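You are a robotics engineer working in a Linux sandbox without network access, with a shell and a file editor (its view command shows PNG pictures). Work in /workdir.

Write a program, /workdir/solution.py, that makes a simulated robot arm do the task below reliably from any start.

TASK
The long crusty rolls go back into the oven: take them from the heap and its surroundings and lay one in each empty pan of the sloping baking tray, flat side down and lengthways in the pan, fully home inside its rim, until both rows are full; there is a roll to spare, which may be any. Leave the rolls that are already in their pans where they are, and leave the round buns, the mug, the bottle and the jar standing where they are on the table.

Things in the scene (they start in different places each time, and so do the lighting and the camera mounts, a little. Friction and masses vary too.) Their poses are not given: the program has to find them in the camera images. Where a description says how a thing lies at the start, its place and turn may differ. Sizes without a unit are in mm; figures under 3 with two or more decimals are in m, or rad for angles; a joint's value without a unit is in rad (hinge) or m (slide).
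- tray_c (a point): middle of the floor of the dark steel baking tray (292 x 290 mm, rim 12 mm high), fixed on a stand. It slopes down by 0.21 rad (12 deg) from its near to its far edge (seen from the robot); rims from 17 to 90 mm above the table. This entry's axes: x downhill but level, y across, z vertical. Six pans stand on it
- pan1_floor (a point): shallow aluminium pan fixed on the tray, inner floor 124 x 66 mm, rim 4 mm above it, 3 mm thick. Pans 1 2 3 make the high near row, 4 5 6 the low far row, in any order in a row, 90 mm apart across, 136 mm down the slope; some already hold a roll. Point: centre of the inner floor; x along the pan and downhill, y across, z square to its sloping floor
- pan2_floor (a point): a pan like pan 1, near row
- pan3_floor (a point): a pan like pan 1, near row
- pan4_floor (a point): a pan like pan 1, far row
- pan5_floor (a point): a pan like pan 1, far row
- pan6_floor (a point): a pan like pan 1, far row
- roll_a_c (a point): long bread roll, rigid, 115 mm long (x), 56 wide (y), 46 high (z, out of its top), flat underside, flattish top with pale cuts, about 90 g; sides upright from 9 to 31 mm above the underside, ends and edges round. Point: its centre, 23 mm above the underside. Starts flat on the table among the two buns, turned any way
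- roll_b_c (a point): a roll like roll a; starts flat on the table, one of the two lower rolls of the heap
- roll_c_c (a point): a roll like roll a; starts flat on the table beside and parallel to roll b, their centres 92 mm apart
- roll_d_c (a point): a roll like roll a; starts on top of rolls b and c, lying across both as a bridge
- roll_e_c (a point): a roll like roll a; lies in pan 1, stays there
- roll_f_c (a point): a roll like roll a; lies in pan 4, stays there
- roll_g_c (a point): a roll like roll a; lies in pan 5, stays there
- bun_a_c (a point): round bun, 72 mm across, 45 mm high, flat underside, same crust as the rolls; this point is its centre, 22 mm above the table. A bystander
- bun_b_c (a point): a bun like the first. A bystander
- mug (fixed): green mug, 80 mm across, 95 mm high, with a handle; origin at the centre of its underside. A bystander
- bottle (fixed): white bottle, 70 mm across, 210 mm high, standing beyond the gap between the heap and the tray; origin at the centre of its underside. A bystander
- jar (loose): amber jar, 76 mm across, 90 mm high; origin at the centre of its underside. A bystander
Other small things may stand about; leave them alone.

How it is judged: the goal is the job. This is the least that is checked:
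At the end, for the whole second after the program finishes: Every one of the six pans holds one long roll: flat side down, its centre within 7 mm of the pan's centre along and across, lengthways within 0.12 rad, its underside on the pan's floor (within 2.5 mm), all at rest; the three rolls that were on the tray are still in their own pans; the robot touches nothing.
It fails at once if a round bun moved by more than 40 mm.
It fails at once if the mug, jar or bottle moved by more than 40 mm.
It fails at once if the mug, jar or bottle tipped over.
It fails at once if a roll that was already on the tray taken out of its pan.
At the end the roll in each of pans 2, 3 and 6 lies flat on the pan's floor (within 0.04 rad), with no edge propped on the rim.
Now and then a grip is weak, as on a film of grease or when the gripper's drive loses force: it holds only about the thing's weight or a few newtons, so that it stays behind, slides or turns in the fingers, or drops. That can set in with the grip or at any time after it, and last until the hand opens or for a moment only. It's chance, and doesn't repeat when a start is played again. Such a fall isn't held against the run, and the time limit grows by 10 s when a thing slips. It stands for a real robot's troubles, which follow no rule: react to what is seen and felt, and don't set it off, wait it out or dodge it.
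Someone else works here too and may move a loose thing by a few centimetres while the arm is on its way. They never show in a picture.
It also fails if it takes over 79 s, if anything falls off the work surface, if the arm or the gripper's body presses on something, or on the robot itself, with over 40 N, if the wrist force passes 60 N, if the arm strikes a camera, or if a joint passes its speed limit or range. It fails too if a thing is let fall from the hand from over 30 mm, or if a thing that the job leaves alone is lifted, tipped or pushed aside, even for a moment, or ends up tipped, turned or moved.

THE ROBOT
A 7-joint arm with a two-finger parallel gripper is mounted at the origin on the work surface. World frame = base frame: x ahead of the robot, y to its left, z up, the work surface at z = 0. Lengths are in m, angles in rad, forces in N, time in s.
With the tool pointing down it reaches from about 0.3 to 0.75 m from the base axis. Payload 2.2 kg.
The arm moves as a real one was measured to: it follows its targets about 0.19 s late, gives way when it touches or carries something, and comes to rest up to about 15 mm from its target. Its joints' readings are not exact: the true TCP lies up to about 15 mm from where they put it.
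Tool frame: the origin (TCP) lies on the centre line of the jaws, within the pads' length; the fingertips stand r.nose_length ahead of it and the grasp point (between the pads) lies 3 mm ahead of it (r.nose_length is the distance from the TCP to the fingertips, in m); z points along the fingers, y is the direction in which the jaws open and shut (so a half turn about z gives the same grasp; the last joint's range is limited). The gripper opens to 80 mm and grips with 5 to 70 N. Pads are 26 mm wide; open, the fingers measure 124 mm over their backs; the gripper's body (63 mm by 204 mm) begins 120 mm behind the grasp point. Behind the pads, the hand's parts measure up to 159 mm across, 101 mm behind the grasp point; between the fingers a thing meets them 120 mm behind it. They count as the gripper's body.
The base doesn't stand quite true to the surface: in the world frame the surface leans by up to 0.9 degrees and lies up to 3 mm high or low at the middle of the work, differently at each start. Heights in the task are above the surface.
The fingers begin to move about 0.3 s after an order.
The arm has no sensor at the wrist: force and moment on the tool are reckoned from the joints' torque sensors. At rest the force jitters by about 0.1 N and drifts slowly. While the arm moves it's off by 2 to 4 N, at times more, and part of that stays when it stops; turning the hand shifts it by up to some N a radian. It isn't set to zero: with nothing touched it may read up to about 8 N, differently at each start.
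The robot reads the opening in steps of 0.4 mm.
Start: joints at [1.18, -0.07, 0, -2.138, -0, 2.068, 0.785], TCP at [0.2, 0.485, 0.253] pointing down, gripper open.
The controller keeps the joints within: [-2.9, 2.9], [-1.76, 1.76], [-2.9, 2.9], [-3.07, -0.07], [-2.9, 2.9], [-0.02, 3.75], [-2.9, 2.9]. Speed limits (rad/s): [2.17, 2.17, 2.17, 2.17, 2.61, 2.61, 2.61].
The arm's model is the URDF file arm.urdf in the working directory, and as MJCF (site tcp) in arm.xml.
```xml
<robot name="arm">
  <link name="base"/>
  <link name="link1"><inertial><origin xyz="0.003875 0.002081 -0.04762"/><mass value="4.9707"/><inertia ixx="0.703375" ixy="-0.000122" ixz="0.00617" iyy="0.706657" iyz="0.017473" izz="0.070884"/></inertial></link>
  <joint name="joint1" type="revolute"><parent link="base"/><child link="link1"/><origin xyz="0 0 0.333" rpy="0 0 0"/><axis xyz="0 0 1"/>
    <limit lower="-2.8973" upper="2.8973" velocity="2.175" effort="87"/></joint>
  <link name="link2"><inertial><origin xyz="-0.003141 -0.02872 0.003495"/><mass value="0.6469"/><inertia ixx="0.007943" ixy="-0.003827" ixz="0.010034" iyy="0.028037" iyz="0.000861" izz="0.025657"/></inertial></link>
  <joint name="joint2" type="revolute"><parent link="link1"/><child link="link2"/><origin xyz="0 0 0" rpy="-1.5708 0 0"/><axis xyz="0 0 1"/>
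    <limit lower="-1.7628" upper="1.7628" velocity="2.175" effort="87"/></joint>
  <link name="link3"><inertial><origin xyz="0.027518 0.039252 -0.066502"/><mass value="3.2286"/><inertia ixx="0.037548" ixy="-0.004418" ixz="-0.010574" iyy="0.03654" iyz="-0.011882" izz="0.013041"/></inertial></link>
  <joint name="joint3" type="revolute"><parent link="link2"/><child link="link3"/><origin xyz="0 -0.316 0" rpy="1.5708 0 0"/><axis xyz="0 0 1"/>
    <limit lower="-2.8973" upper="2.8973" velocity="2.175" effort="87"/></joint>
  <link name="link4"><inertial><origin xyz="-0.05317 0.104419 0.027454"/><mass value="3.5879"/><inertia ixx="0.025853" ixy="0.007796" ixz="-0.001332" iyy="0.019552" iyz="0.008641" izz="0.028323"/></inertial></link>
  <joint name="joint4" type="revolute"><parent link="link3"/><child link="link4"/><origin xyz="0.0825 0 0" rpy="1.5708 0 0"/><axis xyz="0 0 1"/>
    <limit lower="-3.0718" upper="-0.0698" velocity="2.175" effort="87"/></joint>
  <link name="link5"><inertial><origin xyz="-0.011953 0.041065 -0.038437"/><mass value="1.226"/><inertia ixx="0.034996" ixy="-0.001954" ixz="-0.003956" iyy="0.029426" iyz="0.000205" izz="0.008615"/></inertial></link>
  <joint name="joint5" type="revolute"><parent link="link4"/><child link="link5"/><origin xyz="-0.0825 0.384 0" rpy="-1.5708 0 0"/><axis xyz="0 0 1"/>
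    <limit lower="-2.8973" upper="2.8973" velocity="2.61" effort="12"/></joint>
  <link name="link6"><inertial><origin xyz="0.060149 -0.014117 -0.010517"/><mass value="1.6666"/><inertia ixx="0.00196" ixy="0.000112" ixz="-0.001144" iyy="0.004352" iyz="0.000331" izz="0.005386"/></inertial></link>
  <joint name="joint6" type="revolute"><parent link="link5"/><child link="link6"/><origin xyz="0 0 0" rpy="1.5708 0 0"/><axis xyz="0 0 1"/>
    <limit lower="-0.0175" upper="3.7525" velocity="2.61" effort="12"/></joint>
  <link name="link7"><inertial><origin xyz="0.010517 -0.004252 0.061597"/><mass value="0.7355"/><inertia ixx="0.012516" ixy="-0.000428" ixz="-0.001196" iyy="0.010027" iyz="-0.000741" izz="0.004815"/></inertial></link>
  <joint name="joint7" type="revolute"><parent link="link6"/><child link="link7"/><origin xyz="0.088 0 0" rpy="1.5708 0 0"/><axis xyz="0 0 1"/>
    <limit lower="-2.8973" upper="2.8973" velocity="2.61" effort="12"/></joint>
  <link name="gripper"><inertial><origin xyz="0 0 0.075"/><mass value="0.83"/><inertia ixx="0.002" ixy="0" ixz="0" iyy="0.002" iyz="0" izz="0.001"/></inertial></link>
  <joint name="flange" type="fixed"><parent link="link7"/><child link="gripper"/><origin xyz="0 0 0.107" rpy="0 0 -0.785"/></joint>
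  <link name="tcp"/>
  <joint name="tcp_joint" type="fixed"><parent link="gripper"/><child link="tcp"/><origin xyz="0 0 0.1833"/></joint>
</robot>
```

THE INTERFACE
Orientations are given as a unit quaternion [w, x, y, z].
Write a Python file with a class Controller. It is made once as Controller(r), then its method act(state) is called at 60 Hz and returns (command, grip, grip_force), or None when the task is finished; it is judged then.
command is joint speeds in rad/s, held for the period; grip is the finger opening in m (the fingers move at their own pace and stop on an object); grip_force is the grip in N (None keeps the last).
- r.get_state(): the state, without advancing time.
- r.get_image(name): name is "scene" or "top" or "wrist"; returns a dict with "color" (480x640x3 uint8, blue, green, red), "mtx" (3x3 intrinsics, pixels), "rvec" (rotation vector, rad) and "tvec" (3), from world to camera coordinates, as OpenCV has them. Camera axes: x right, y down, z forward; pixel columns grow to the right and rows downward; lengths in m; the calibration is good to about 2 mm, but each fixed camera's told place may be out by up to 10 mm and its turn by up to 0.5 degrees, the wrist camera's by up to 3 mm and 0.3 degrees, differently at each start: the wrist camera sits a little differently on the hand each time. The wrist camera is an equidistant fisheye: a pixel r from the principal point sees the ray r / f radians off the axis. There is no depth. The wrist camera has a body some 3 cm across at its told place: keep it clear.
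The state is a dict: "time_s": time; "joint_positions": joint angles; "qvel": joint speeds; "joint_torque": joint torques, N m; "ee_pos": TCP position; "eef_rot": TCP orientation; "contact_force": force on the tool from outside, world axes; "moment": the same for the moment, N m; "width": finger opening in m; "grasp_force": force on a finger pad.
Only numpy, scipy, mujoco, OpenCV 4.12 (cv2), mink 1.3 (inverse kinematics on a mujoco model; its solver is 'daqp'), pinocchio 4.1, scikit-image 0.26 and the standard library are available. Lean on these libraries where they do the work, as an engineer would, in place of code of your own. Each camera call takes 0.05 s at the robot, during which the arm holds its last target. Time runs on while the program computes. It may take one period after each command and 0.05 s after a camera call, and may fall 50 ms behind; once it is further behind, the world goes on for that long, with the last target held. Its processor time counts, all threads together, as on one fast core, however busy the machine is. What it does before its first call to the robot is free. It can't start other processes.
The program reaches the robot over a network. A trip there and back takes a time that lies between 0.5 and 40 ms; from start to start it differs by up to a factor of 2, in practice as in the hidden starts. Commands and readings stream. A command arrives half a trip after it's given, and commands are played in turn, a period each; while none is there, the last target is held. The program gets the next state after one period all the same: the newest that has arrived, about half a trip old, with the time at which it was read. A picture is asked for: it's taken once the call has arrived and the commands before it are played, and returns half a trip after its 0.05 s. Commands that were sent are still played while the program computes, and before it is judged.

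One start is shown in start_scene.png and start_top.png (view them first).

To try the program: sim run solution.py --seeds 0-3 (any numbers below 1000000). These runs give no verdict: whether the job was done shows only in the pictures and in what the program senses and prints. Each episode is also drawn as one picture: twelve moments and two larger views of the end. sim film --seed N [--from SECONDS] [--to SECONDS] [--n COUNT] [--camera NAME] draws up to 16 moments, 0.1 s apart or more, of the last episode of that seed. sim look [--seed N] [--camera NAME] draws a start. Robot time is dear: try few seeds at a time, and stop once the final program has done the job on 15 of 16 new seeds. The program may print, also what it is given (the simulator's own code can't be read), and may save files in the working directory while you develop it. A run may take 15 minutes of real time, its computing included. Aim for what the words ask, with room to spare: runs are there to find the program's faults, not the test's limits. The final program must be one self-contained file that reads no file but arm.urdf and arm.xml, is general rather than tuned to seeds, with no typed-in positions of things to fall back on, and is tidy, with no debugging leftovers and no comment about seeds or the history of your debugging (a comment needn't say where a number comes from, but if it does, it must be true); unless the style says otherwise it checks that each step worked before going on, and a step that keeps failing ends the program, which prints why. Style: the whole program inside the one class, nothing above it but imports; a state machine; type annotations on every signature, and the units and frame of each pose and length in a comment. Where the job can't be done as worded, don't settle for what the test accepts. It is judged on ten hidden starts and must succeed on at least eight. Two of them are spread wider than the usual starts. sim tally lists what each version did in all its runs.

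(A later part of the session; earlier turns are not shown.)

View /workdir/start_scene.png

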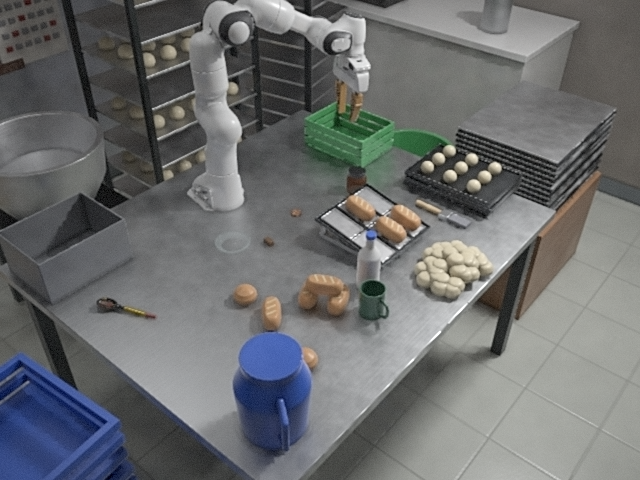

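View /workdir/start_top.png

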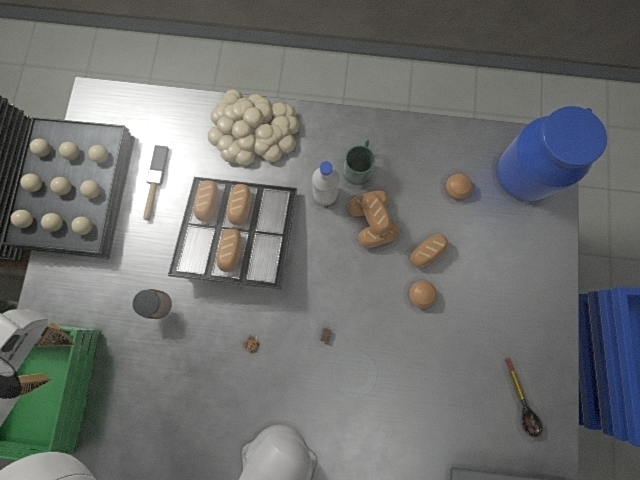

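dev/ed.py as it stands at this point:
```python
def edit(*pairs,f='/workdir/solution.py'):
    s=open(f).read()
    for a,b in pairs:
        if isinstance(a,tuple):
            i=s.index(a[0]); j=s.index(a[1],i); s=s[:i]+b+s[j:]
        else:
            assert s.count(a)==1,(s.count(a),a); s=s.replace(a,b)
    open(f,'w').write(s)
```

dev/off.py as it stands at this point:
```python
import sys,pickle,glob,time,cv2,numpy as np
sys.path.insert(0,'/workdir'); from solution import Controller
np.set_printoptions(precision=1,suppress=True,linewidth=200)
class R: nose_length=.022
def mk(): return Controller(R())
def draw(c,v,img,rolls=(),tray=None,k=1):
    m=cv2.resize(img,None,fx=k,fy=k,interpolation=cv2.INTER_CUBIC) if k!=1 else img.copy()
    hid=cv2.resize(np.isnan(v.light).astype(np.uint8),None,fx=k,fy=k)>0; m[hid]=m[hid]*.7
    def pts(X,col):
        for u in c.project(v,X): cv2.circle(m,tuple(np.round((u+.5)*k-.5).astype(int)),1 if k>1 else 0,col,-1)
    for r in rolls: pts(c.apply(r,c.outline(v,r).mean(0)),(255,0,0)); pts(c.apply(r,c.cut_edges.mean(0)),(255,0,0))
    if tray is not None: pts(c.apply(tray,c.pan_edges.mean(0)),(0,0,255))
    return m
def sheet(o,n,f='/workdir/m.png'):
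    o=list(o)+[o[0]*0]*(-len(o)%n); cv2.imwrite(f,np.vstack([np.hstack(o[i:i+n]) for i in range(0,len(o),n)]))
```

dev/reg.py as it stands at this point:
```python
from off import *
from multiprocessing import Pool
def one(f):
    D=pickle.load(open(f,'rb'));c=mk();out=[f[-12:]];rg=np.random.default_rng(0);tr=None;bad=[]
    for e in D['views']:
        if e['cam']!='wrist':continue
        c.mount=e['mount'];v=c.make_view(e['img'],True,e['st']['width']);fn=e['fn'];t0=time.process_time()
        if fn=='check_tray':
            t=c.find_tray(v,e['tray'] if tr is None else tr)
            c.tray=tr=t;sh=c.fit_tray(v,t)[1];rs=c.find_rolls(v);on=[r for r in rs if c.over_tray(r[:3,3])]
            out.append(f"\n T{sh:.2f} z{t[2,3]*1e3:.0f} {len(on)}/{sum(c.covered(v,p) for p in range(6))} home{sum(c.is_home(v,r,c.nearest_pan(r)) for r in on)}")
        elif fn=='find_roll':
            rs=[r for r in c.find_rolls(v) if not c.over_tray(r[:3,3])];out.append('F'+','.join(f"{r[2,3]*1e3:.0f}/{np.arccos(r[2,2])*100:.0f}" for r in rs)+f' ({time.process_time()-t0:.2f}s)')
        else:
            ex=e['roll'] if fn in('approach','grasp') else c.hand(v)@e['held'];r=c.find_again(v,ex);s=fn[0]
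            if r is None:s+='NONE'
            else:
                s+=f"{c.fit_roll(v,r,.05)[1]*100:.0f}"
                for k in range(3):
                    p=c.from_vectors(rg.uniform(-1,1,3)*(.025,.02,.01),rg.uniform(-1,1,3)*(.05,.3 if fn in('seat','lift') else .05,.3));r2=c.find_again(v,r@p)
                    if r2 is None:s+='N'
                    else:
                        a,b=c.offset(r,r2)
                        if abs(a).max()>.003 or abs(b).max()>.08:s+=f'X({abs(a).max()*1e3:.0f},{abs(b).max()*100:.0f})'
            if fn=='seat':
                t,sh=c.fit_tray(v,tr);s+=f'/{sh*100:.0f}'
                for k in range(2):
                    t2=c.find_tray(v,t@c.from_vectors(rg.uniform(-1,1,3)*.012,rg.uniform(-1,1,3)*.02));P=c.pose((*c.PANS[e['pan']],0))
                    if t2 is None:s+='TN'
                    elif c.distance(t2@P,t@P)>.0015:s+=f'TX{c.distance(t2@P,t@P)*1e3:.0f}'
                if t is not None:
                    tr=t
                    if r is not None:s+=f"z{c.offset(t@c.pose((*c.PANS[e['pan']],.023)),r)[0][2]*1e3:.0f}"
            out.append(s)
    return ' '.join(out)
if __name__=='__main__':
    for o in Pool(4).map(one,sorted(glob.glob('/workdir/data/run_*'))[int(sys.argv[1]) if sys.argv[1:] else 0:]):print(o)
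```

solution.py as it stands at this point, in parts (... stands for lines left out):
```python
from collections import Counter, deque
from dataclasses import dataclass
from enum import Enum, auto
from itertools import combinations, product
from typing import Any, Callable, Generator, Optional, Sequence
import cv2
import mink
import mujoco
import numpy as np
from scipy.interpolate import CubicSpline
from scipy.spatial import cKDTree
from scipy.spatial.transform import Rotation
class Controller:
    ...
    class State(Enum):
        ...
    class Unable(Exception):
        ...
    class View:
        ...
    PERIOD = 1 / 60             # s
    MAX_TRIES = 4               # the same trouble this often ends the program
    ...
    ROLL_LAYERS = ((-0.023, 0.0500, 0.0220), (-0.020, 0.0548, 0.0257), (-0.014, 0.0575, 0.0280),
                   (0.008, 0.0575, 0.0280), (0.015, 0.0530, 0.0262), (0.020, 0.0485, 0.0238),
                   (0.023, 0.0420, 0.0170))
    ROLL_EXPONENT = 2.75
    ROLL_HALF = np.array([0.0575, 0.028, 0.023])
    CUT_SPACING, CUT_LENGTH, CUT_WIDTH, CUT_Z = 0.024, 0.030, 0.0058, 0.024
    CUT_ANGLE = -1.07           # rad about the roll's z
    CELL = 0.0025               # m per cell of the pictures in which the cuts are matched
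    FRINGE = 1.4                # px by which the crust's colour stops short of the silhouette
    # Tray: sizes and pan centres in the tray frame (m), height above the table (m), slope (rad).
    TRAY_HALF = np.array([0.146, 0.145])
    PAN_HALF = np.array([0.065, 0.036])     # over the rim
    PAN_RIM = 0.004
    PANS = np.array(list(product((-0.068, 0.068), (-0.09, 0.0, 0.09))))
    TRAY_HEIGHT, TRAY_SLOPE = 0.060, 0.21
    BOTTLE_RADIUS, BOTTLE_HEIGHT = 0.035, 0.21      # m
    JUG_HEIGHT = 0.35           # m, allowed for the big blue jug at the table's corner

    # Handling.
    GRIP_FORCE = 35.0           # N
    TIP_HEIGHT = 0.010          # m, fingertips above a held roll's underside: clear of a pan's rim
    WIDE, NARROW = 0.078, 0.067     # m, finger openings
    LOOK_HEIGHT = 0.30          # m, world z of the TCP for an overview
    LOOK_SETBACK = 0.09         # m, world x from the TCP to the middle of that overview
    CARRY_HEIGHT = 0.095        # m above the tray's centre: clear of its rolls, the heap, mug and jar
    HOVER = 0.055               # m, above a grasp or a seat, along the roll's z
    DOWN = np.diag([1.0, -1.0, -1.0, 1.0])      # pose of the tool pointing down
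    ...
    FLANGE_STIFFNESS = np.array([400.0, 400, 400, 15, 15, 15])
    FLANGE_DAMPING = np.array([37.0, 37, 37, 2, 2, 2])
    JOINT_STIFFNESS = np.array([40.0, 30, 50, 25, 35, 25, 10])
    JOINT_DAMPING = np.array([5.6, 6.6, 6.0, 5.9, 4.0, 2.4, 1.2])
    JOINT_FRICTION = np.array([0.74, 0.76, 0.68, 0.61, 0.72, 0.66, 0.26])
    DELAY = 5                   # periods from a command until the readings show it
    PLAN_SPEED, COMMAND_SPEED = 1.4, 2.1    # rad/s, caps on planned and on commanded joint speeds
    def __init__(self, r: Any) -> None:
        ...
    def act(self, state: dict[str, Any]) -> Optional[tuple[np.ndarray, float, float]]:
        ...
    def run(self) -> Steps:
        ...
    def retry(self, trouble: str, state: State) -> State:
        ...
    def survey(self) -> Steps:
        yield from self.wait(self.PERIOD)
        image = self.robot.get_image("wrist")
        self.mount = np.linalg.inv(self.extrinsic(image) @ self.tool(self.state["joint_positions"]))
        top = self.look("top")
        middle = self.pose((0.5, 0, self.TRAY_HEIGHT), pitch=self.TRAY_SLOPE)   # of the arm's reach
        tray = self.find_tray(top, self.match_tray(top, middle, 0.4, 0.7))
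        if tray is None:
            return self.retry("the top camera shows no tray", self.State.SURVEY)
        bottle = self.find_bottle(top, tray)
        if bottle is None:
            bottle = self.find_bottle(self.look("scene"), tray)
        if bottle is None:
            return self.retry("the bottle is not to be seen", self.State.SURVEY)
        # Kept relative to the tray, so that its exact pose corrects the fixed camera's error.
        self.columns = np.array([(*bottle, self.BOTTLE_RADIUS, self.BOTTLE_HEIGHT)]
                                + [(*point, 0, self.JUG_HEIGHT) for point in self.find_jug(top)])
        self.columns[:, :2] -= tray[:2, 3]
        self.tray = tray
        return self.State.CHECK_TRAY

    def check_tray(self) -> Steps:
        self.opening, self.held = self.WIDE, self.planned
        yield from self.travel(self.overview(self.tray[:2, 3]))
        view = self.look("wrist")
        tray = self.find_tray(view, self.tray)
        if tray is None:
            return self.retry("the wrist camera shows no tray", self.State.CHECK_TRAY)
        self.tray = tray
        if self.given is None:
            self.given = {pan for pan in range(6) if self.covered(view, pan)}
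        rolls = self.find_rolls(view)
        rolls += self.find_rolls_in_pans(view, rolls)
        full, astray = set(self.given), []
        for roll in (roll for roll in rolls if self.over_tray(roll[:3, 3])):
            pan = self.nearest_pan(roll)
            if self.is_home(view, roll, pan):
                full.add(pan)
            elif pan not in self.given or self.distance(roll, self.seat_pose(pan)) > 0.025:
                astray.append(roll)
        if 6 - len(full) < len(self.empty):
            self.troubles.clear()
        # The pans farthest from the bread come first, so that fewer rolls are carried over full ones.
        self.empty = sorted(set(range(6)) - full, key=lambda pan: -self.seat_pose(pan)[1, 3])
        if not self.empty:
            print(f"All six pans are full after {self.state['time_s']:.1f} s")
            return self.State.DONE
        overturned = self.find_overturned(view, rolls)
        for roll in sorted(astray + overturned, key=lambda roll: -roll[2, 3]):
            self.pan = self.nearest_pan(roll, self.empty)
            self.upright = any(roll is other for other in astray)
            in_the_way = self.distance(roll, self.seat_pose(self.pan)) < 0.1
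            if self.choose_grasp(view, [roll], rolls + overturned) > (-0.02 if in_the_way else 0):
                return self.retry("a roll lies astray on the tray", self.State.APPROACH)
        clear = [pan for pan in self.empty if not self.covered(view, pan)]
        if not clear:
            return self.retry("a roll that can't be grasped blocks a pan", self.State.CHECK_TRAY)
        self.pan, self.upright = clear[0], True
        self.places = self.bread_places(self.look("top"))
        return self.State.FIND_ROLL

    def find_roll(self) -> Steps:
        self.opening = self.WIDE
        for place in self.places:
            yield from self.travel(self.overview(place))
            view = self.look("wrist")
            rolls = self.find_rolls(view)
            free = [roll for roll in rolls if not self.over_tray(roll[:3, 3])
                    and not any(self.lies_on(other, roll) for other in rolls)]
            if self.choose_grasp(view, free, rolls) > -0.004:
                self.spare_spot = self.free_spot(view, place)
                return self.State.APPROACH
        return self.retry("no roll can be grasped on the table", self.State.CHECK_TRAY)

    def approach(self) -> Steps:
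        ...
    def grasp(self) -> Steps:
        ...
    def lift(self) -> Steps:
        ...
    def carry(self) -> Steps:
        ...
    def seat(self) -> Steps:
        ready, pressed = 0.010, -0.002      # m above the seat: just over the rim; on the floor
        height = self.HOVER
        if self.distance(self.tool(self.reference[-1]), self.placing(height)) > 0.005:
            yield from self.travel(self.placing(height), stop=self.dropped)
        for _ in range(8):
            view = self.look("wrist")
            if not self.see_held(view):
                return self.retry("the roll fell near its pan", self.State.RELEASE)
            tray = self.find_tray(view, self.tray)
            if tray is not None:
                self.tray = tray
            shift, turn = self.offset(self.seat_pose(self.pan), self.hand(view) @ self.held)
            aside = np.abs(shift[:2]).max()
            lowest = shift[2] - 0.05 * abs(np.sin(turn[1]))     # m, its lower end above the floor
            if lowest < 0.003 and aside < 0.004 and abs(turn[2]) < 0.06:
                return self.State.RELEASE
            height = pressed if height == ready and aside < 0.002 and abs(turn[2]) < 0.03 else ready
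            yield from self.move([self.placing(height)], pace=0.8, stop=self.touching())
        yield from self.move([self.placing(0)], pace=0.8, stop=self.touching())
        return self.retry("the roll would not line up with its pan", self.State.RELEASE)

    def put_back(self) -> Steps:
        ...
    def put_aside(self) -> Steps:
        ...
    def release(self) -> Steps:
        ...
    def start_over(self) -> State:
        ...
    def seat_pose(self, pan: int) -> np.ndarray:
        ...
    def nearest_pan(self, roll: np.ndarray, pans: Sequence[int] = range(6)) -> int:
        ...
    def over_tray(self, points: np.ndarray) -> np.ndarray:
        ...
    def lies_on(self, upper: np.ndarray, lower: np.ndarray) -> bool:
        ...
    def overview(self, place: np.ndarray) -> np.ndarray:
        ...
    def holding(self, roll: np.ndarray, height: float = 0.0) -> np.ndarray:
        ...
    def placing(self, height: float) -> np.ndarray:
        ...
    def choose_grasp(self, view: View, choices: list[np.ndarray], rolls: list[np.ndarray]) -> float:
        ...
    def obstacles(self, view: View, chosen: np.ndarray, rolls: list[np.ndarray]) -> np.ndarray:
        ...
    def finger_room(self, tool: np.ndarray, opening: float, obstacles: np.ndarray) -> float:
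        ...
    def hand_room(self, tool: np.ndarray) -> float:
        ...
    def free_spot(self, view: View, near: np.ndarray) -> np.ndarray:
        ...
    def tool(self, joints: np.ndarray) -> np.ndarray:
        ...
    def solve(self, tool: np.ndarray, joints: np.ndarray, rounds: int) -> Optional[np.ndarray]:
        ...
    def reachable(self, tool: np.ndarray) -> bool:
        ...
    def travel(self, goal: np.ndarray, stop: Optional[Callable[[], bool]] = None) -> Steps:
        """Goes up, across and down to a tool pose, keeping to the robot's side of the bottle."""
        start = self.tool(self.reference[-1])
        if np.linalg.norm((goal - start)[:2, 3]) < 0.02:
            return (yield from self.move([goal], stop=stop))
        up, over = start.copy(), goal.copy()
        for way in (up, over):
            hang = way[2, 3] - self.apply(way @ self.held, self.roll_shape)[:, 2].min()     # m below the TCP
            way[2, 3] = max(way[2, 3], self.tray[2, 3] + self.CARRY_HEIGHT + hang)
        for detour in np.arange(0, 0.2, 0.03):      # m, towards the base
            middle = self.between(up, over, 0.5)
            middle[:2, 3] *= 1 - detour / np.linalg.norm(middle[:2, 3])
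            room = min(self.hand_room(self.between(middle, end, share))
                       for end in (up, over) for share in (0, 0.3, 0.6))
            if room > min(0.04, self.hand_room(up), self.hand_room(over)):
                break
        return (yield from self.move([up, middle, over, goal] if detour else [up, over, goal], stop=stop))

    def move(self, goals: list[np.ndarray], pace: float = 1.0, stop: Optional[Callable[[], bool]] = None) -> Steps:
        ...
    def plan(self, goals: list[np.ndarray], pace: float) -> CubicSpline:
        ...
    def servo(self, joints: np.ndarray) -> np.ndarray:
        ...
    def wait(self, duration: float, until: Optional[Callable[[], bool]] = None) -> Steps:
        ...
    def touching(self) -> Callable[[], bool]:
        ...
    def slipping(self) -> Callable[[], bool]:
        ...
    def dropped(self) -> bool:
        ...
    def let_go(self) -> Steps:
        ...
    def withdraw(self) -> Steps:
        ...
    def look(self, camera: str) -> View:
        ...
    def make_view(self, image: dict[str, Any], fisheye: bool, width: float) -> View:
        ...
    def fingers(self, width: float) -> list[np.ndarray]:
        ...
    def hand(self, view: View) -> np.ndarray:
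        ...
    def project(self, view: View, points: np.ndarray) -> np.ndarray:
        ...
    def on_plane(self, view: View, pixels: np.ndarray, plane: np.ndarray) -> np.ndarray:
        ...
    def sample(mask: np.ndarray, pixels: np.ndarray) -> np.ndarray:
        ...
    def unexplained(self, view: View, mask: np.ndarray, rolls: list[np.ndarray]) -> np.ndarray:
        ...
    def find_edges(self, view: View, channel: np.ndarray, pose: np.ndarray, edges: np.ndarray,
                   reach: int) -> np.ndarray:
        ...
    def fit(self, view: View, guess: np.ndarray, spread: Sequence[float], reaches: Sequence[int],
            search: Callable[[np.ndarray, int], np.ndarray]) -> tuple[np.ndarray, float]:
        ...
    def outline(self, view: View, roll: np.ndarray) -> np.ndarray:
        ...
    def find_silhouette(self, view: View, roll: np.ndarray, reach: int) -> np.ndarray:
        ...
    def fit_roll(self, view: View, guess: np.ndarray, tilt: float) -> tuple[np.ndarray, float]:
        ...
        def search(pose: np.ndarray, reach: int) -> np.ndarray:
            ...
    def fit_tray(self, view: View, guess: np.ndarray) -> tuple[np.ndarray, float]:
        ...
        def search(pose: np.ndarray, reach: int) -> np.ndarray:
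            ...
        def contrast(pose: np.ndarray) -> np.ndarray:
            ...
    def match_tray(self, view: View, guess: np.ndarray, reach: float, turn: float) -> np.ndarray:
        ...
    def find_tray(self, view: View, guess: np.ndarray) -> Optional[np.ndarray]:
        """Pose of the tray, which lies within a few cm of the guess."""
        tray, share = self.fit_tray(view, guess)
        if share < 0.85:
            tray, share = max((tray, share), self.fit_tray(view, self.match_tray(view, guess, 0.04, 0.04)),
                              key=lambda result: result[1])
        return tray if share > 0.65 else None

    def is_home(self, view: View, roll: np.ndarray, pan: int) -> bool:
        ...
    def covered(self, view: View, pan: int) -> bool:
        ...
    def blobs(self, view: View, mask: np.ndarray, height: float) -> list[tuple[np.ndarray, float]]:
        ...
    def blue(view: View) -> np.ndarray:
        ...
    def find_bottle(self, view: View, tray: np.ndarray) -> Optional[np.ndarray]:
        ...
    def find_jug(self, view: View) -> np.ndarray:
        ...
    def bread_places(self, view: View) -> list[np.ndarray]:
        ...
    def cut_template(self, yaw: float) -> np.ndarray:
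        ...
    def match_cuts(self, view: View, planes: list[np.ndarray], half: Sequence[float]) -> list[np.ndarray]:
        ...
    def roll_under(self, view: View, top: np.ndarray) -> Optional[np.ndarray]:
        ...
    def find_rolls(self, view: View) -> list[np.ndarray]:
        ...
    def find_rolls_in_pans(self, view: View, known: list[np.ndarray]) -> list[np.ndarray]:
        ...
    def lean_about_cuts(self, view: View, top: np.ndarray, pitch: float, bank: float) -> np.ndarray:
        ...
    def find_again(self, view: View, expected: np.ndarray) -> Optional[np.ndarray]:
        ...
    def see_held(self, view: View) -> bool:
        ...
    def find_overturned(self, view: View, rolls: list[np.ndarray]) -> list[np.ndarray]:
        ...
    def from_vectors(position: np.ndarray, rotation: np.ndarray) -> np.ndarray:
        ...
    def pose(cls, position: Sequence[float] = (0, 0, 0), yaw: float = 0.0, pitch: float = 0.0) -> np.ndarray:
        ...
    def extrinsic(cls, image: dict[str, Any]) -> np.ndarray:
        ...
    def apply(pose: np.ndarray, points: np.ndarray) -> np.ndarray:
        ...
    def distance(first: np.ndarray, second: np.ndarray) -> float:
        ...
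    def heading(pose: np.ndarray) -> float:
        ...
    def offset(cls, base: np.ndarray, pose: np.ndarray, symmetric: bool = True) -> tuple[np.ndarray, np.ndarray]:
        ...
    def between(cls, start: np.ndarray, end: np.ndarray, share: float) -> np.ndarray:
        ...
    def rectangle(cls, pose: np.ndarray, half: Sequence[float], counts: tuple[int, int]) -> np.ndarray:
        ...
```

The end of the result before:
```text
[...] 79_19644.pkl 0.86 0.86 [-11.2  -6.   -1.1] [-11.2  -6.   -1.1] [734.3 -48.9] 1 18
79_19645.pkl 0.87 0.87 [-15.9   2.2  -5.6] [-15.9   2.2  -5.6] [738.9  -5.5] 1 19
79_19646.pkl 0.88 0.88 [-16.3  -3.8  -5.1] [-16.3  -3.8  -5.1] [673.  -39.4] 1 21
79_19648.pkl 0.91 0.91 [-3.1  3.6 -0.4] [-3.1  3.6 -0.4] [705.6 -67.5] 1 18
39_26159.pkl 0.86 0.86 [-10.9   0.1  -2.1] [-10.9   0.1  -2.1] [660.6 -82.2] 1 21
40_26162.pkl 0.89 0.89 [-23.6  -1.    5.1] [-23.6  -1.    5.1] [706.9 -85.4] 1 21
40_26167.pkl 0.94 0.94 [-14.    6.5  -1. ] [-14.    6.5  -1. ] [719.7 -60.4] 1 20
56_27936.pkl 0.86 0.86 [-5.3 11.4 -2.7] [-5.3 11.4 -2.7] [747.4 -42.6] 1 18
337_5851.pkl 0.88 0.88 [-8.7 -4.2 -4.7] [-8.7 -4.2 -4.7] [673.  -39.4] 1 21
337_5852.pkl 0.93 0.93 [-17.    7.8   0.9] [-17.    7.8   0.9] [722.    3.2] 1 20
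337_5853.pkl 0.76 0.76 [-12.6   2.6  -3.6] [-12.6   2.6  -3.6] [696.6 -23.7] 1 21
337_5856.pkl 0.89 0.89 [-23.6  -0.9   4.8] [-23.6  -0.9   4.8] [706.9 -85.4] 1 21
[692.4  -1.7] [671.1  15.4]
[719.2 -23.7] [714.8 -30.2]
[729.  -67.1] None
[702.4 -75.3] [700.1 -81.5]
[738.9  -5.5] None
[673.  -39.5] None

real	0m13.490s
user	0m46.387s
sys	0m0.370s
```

```bash
cd /workdir/dev; python - <<'E'
from ed import edit
edit(("        tray = self.find_tray(view, self.tray)\n        if tray is None:\n            return self.retry(\"the wrist","        guess = self.match_tray(view, self.tray, 0.05, 0.04) if self.given is None else self.tray\n        tray = self.find_tray(view, guess)\n        if tray is None:\n            return self.retry(\"the wrist"),
("if share < 0.85:\n            tray, share = max","if share < 0.8:\n            tray, share = max"),("return tray if share > 0.65 else None","return tray if share > 0.55 else None"))
edit(("e['tray'] if tr is None else tr","c.match_tray(v,e['tray'],.05,.04) if tr is None else tr"),("*.012,rg.uniform(-1,1,3)*.02","*.01,rg.uniform(-1,1,3)*.015"),f='reg.py')
E
cat > t8.py <<'E'
from off import *
c=mk();o=[]
for f in sorted(glob.glob('/workdir/data/run_*')):
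    D=pickle.load(open(f,'rb'));v=c.make_view(D['views'][0]['img'],False,.08);t=c.find_tray(v,c.match_tray(v,c.pose((.5,0,.06),pitch=.21),.4,.7));b=c.find_bottle(v,t)-t[:2,3]
    for e in D['views']:
        if e['fn']=='approach':
            c.mount=e['mount'];v=c.make_view(e['img'],True,.08);p=b+e['tray'][:2,3];u=c.project(v,np.r_[p,0.005])
            if 40<u[0]<600 and 40<u[1]<250 and np.linalg.norm(c.hand(v)[:2,3]-p)<.22:
                m=e['img']['color'].copy();a=np.linspace(0,6.28,40)
                for z in(.005,.1):
                    for u in c.project(v,np.c_[p[0]+.035*np.cos(a),p[1]+.035*np.sin(a),0*a+z]):cv2.circle(m,tuple(u.astype(int)),1,(0,0,255),-1)
                o.append(m);break
sheet(o[:6],3)
E
export OMP_NUM_THREADS=1; cd ..; python dev/t8.py; python dev/reg.py | grep -E "TX|TN|NONE|[0-9]N|X\(|home[0-2]"
```

View /workdir/m.png

```text
 T0.92 z63 2/3 home2 F75/0,31/1 (0.33s) a94 g96 l99 s99/87z57 s98/88z10 s98/89z-1 
 T0.96 z62 4/4 home4 F27/1,29/0,29/1 (0.33s) a98 g93 l96N s95/85z56 s93/89z14 s95/88z-1 
 T0.97 z61 3/3 home3 F74/0,33/2 (0.33s) a96 g94 l96 s96N/87z60 s99/87z12 s95/87z-1 
 T0.97 z57 3/3 home3 F68/17,31/2 (0.33s) a94 g95 l99 s97/87TX3z52 s97/94z9 s98/95z-1 
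 T0.97 z60 4/5 home4 F31/1,30/1 (0.34s) a98 g96 l95 a97 g96 l97 s98/94TX6z55 s98/94z8 s95/91z-1 
 T0.97 z57 3/3 home3 F67/16,32/2 (0.33s) a95 g98 l98 s95/86TX3TX2z52 s98/89z7 s99/94z-1
```

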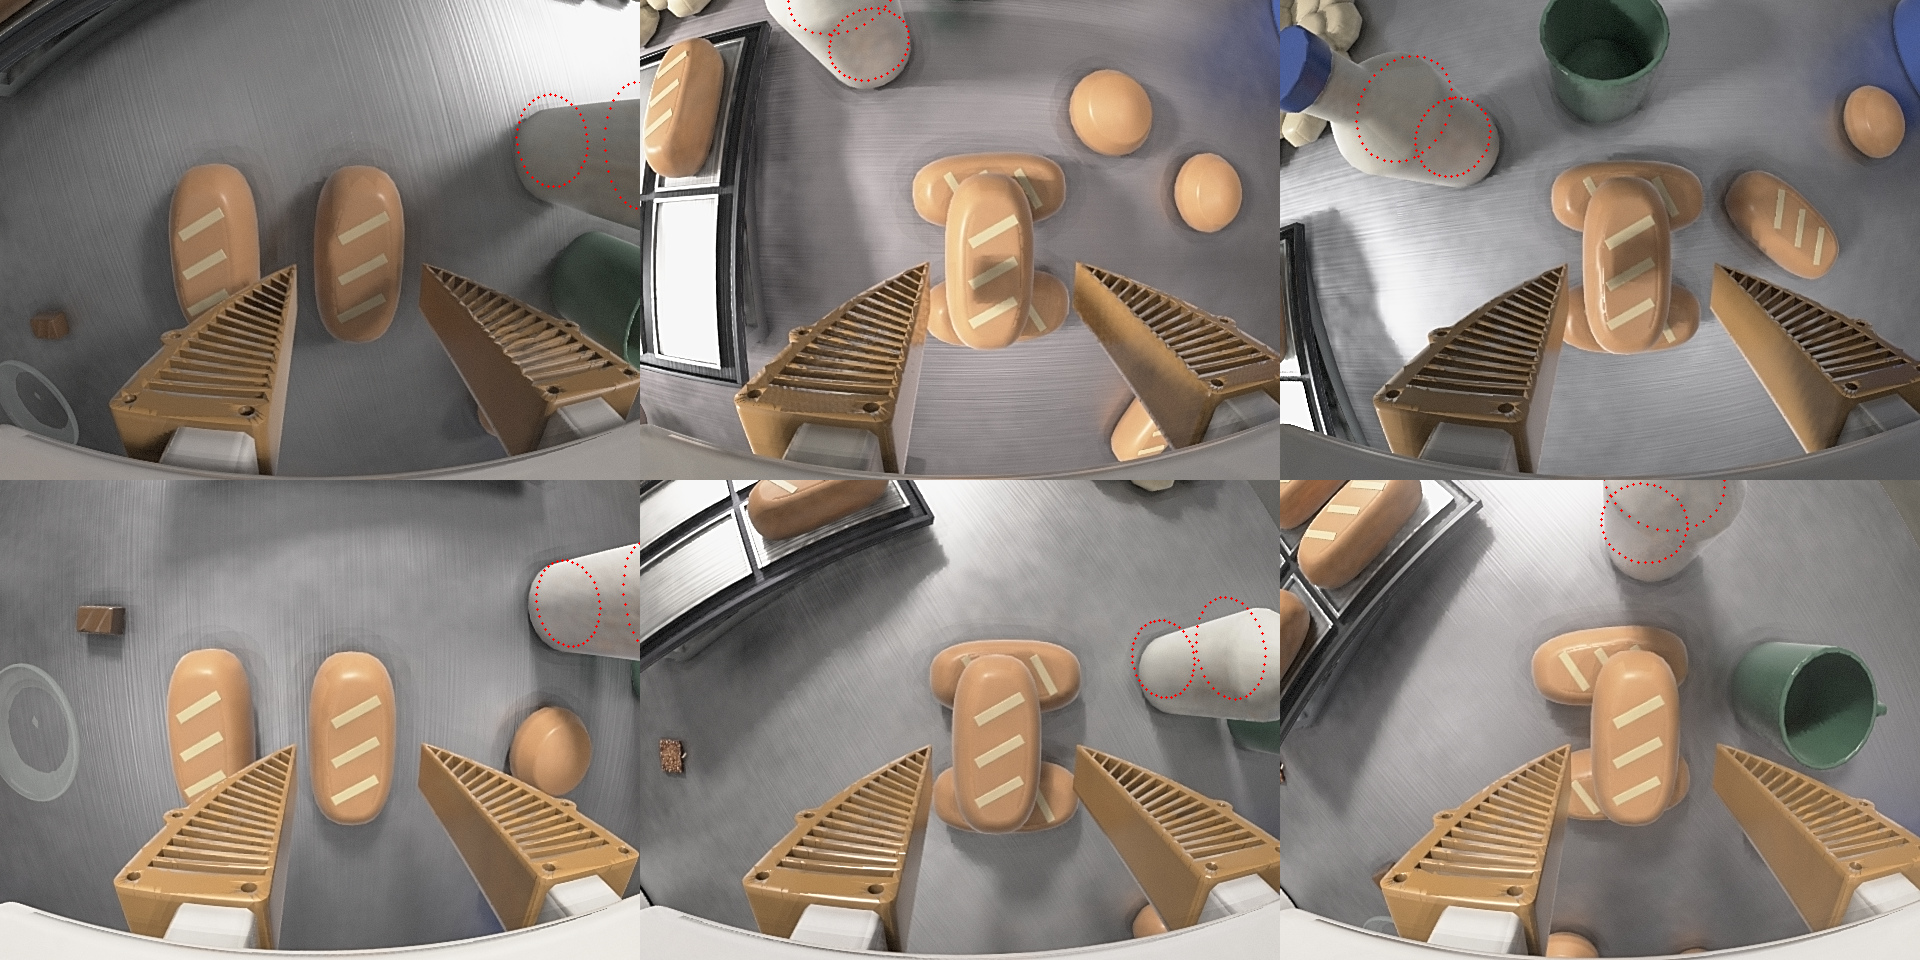

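```bash
cd /workdir/dev; python - <<'E'
from ed import edit
edit(("    JUG_HEIGHT = ","    SURVEY_ERROR = 0.012        # m, allowed for the fixed camera's error in placing tall things\n    JUG_HEIGHT = "),
("        self.columns[:, :2] -= tray[:2, 3]\n","        self.columns[:, :2] -= tray[:2, 3]\n        self.columns[:, 2] += self.SURVEY_ERROR\n"),
("        for place in self.places:\n","        for looks, place in enumerate(self.places):\n"),
("            if self.choose_grasp(view, free, rolls) > -0.004:\n","            # The room is reckoned generously, so a tighter grasp will do if other views show no better.\n            if self.choose_grasp(view, free, rolls) > max(-0.003 - 0.006 * looks, -0.015):\n"),
("for share in (0, 0.3, 0.6))","for share in (0, 0.2, 0.4, 0.6, 0.8))"),("min(0.04, self.hand_room(up)","min(0.035, self.hand_room(up)"),
)
edit(("        if o is not None: s.L.append","""        if o is not None and INJ is not None and s.name=='CARRY' and not hasattr(s,'t0'):
            d=np.linalg.norm(st['ee_pos'][:2]-s.seat_pose(s.pan)[:2,3])
            if d<INJ: s.t0=st['time_s']; print('INJECT',s.t0)
        if o is not None and hasattr(s,'t0') and st['time_s']<s.t0+.3: o=(o[0],.066,o[2])
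        if o is not None: s.L.append"""),f='wrap.txt')
E
cat > go.sh <<'E'
cd /workdir; f=dev/logged${I:+_$I}.py; (cat solution.py dev/wrap.txt; echo "VERBOSE=${V:-1}; INJ=${I:-None}") > $f; sim run $f --seeds $1
E
cd ..; I=0.36 sh dev/go.sh 15;  I=0.2 sh dev/go.sh 16
```

```text
seed 15: ran (72.36 s, 4.52 s of it while the program computed)
  peaks (forces smoothed over 0.04 s; joint_speed as a share of its limit): {'wrist_N': 16.72, 'joint_speed': 0.68}
  printed:
    INJECT 9.8833
    10.8 s: the roll slipped on the way
    11.1 s: the roll fell near its pan
    13.6 s: a roll lies astray on the tray
    43.9 s: the roll slipped as it was lifted
    All six pans are full after 70.3 s
    run_1799220725_14983
    SURVEY@0.0 
    CHECK_TRAY@0.0 FIND_ROLL@2.1 (n1 [ 440.9 -192.2   69.8] yaw0.7 lean-0.0 op0.078 room183 bot183,265 pan2) APPROACH@4.3 GRASP@6.0 LIFT@7.7 CARRY@8.2 SEAT@10.8 RELEASE@11.1 
    CHECK_TRAY@12.8 (n1 [470.8 251.6  89.8] yaw-0.1 lean-0.0 op0.078 room18 bot203,207 pan1) APPROACH@13.6 GRASP@15.2 LIFT@16.9 PUT_ASIDE@17.4 RELEASE@21.1 
    CHECK_TRAY@22.2 FIND_ROLL@24.1 (n2 [ 485.5 -172.9   25.2] yaw-1.0 lean-0.0 op0.067 room13 bot118,265 pan2) APPROACH@26.2 GRASP@28.5 LIFT@30.2 CARRY@30.8 SEAT@33.3 [-0.8  0.6 53.9][-0.1  0.1  0. ] [ 0.8 -0.6  8.8][-0.9 -0.2 -0.2] [-0.3 -0.7 -1.4][ 0.6 -0.2 -0.2] RELEASE@34.9 
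    CHECK_TRAY@36.2 FIND_ROLL@37.5 (n2 [ 409.  -225.3   21.7] yaw-0.9 lean-0.0 op0.078 room104 bot210,192 pan5) APPROACH@39.5 GRASP@41.8 LIFT@43.5 PUT_BACK@43.9 APPROACH@45.6 GRASP@46.0 LIFT@47.6 CARRY@48.2 SEAT@51.4 [-1.   2.8 59.6][-2.  -0.4 -0.2] [ 0.8 -0.4  9.9][-0.6  0.1  0.3] [ 0.3 -0.3 -0.3][ 0.1  0.6 -0. ] RELEASE@52.9 
    CHECK_TRAY@54.2 FIND_ROLL@56.2 (n1 [ 660.8 -188.6   27.6] yaw-0.6 lean-0.2 op0.078 room25 bot25,179 pan1) APPROACH@58.3 GRASP@60.7 LIFT@62.4 CARRY@62.9 SEAT@66.1 [-1.4  2.4 56.2][-0.2  0.4  0.9] [-0.1 -1.   7.5][ 0.1  0.5 -0.3] [-0.5 -0.7 -2.3][-0.1 -0.  -0. ] RELEASE@67.7 
    CHECK_TRAY@69.0
     end 1 [ 1.8 -0.2 -1.9] [ 1.3  0.8 -0.7] 0.98 end 2 [ 0.2 -0.6 -1.6] [-0.8  0.8 -0.1] 1.0 end 5 [ 1.2 -0.7 -1.5] [-1.3 -0.2 -0.9] 0.98
    WEAK 10.2 43.8333 67
seed 15 drawn, picture: /workdir/pics/film_25_15.png
1 run
seed 16: ran (58.05 s, 4.03 s of it while the program computed)
  peaks (forces smoothed over 0.04 s; joint_speed as a share of its limit): {'wrist_N': 5.28, 'joint_speed': 0.55}; upsets: ['roll_a was moved 20 mm at 4.7 s']
  printed:
    INJECT 8.8833
    9.6 s: the roll slipped on the way
    10.3 s: the roll fell near its pan
    All six pans are full after 56.0 s
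    run_1799220808_18239
    SURVEY@0.0 
    CHECK_TRAY@0.0 FIND_ROLL@2.0 (n2 [ 461.3 -126.5   77.7] yaw-0.1 lean-0.0 op0.078 room45 bot71,185 pan2) APPROACH@3.9 GRASP@5.6 LIFT@7.3 CARRY@7.8 SEAT@9.6 RELEASE@10.3 
    CHECK_TRAY@12.0 FIND_ROLL@13.1 (n3 [ 417.5 -297.7   33. ] yaw-0.9 lean-0.0 op0.078 room64 bot170,185 pan2) APPROACH@15.1 GRASP@17.2 LIFT@19.0 CARRY@19.5 SEAT@22.1 [-0.6 -1.3 53.5][-0.4  0.1 -0.1] [ 0.6 -0.5  8.9][-0.5 -0.1 -0.3] [-0.6 -0.6 -1.6][-0.2  0.3 -0. ] RELEASE@23.6 
    CHECK_TRAY@24.9 FIND_ROLL@26.3 (n2 [ 415.7 -123.5   29.4] yaw1.4 lean-0.0 op0.067 room12 bot103,110 pan1) APPROACH@28.2 GRASP@31.0 LIFT@32.6 CARRY@33.1 SEAT@36.8 [ 0.6 -0.6 56.4][-1.1  0.2 -0. ] [ 1.1 -0.8  9.1][-0.1  0.1 -0.2] [ 0.3 -0.2 -1.1][-0.3 -0.5 -0. ] RELEASE@38.4 
    CHECK_TRAY@39.7 FIND_ROLL@40.9 (n1 [ 506.1 -141.4   31.7] yaw1.4 lean0.2 op0.078 room30 bot30,70 pan4) APPROACH@42.8 GRASP@45.6 LIFT@47.4 CARRY@47.9 SEAT@51.5 [-0.1  0.7 60.5][ 0.6  2.6 -0.9] [ 1.2 -1.2  9.7][ 0.5 -2.5 -0.1] [-0.  -0.3 -0.5][ 0.1 -0.3  0.2] RELEASE@53.1 
    CHECK_TRAY@54.4
     end 1 [ 0.5  0.2 -0.1] [ 1.3  1.8 -0.5] 0.99 end 2 [ 0.3 -0.8 -0.2] [-1.3  0.8 -0.6] 1.0 end 4 [ 2.8 -1.4 -3.1] [ 0.9 -0.9  0.6] 0.98
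    WEAK 9.2 10.25 61
seed 16 drawn, picture: /workdir/pics/film_26_16.png
1 run
```

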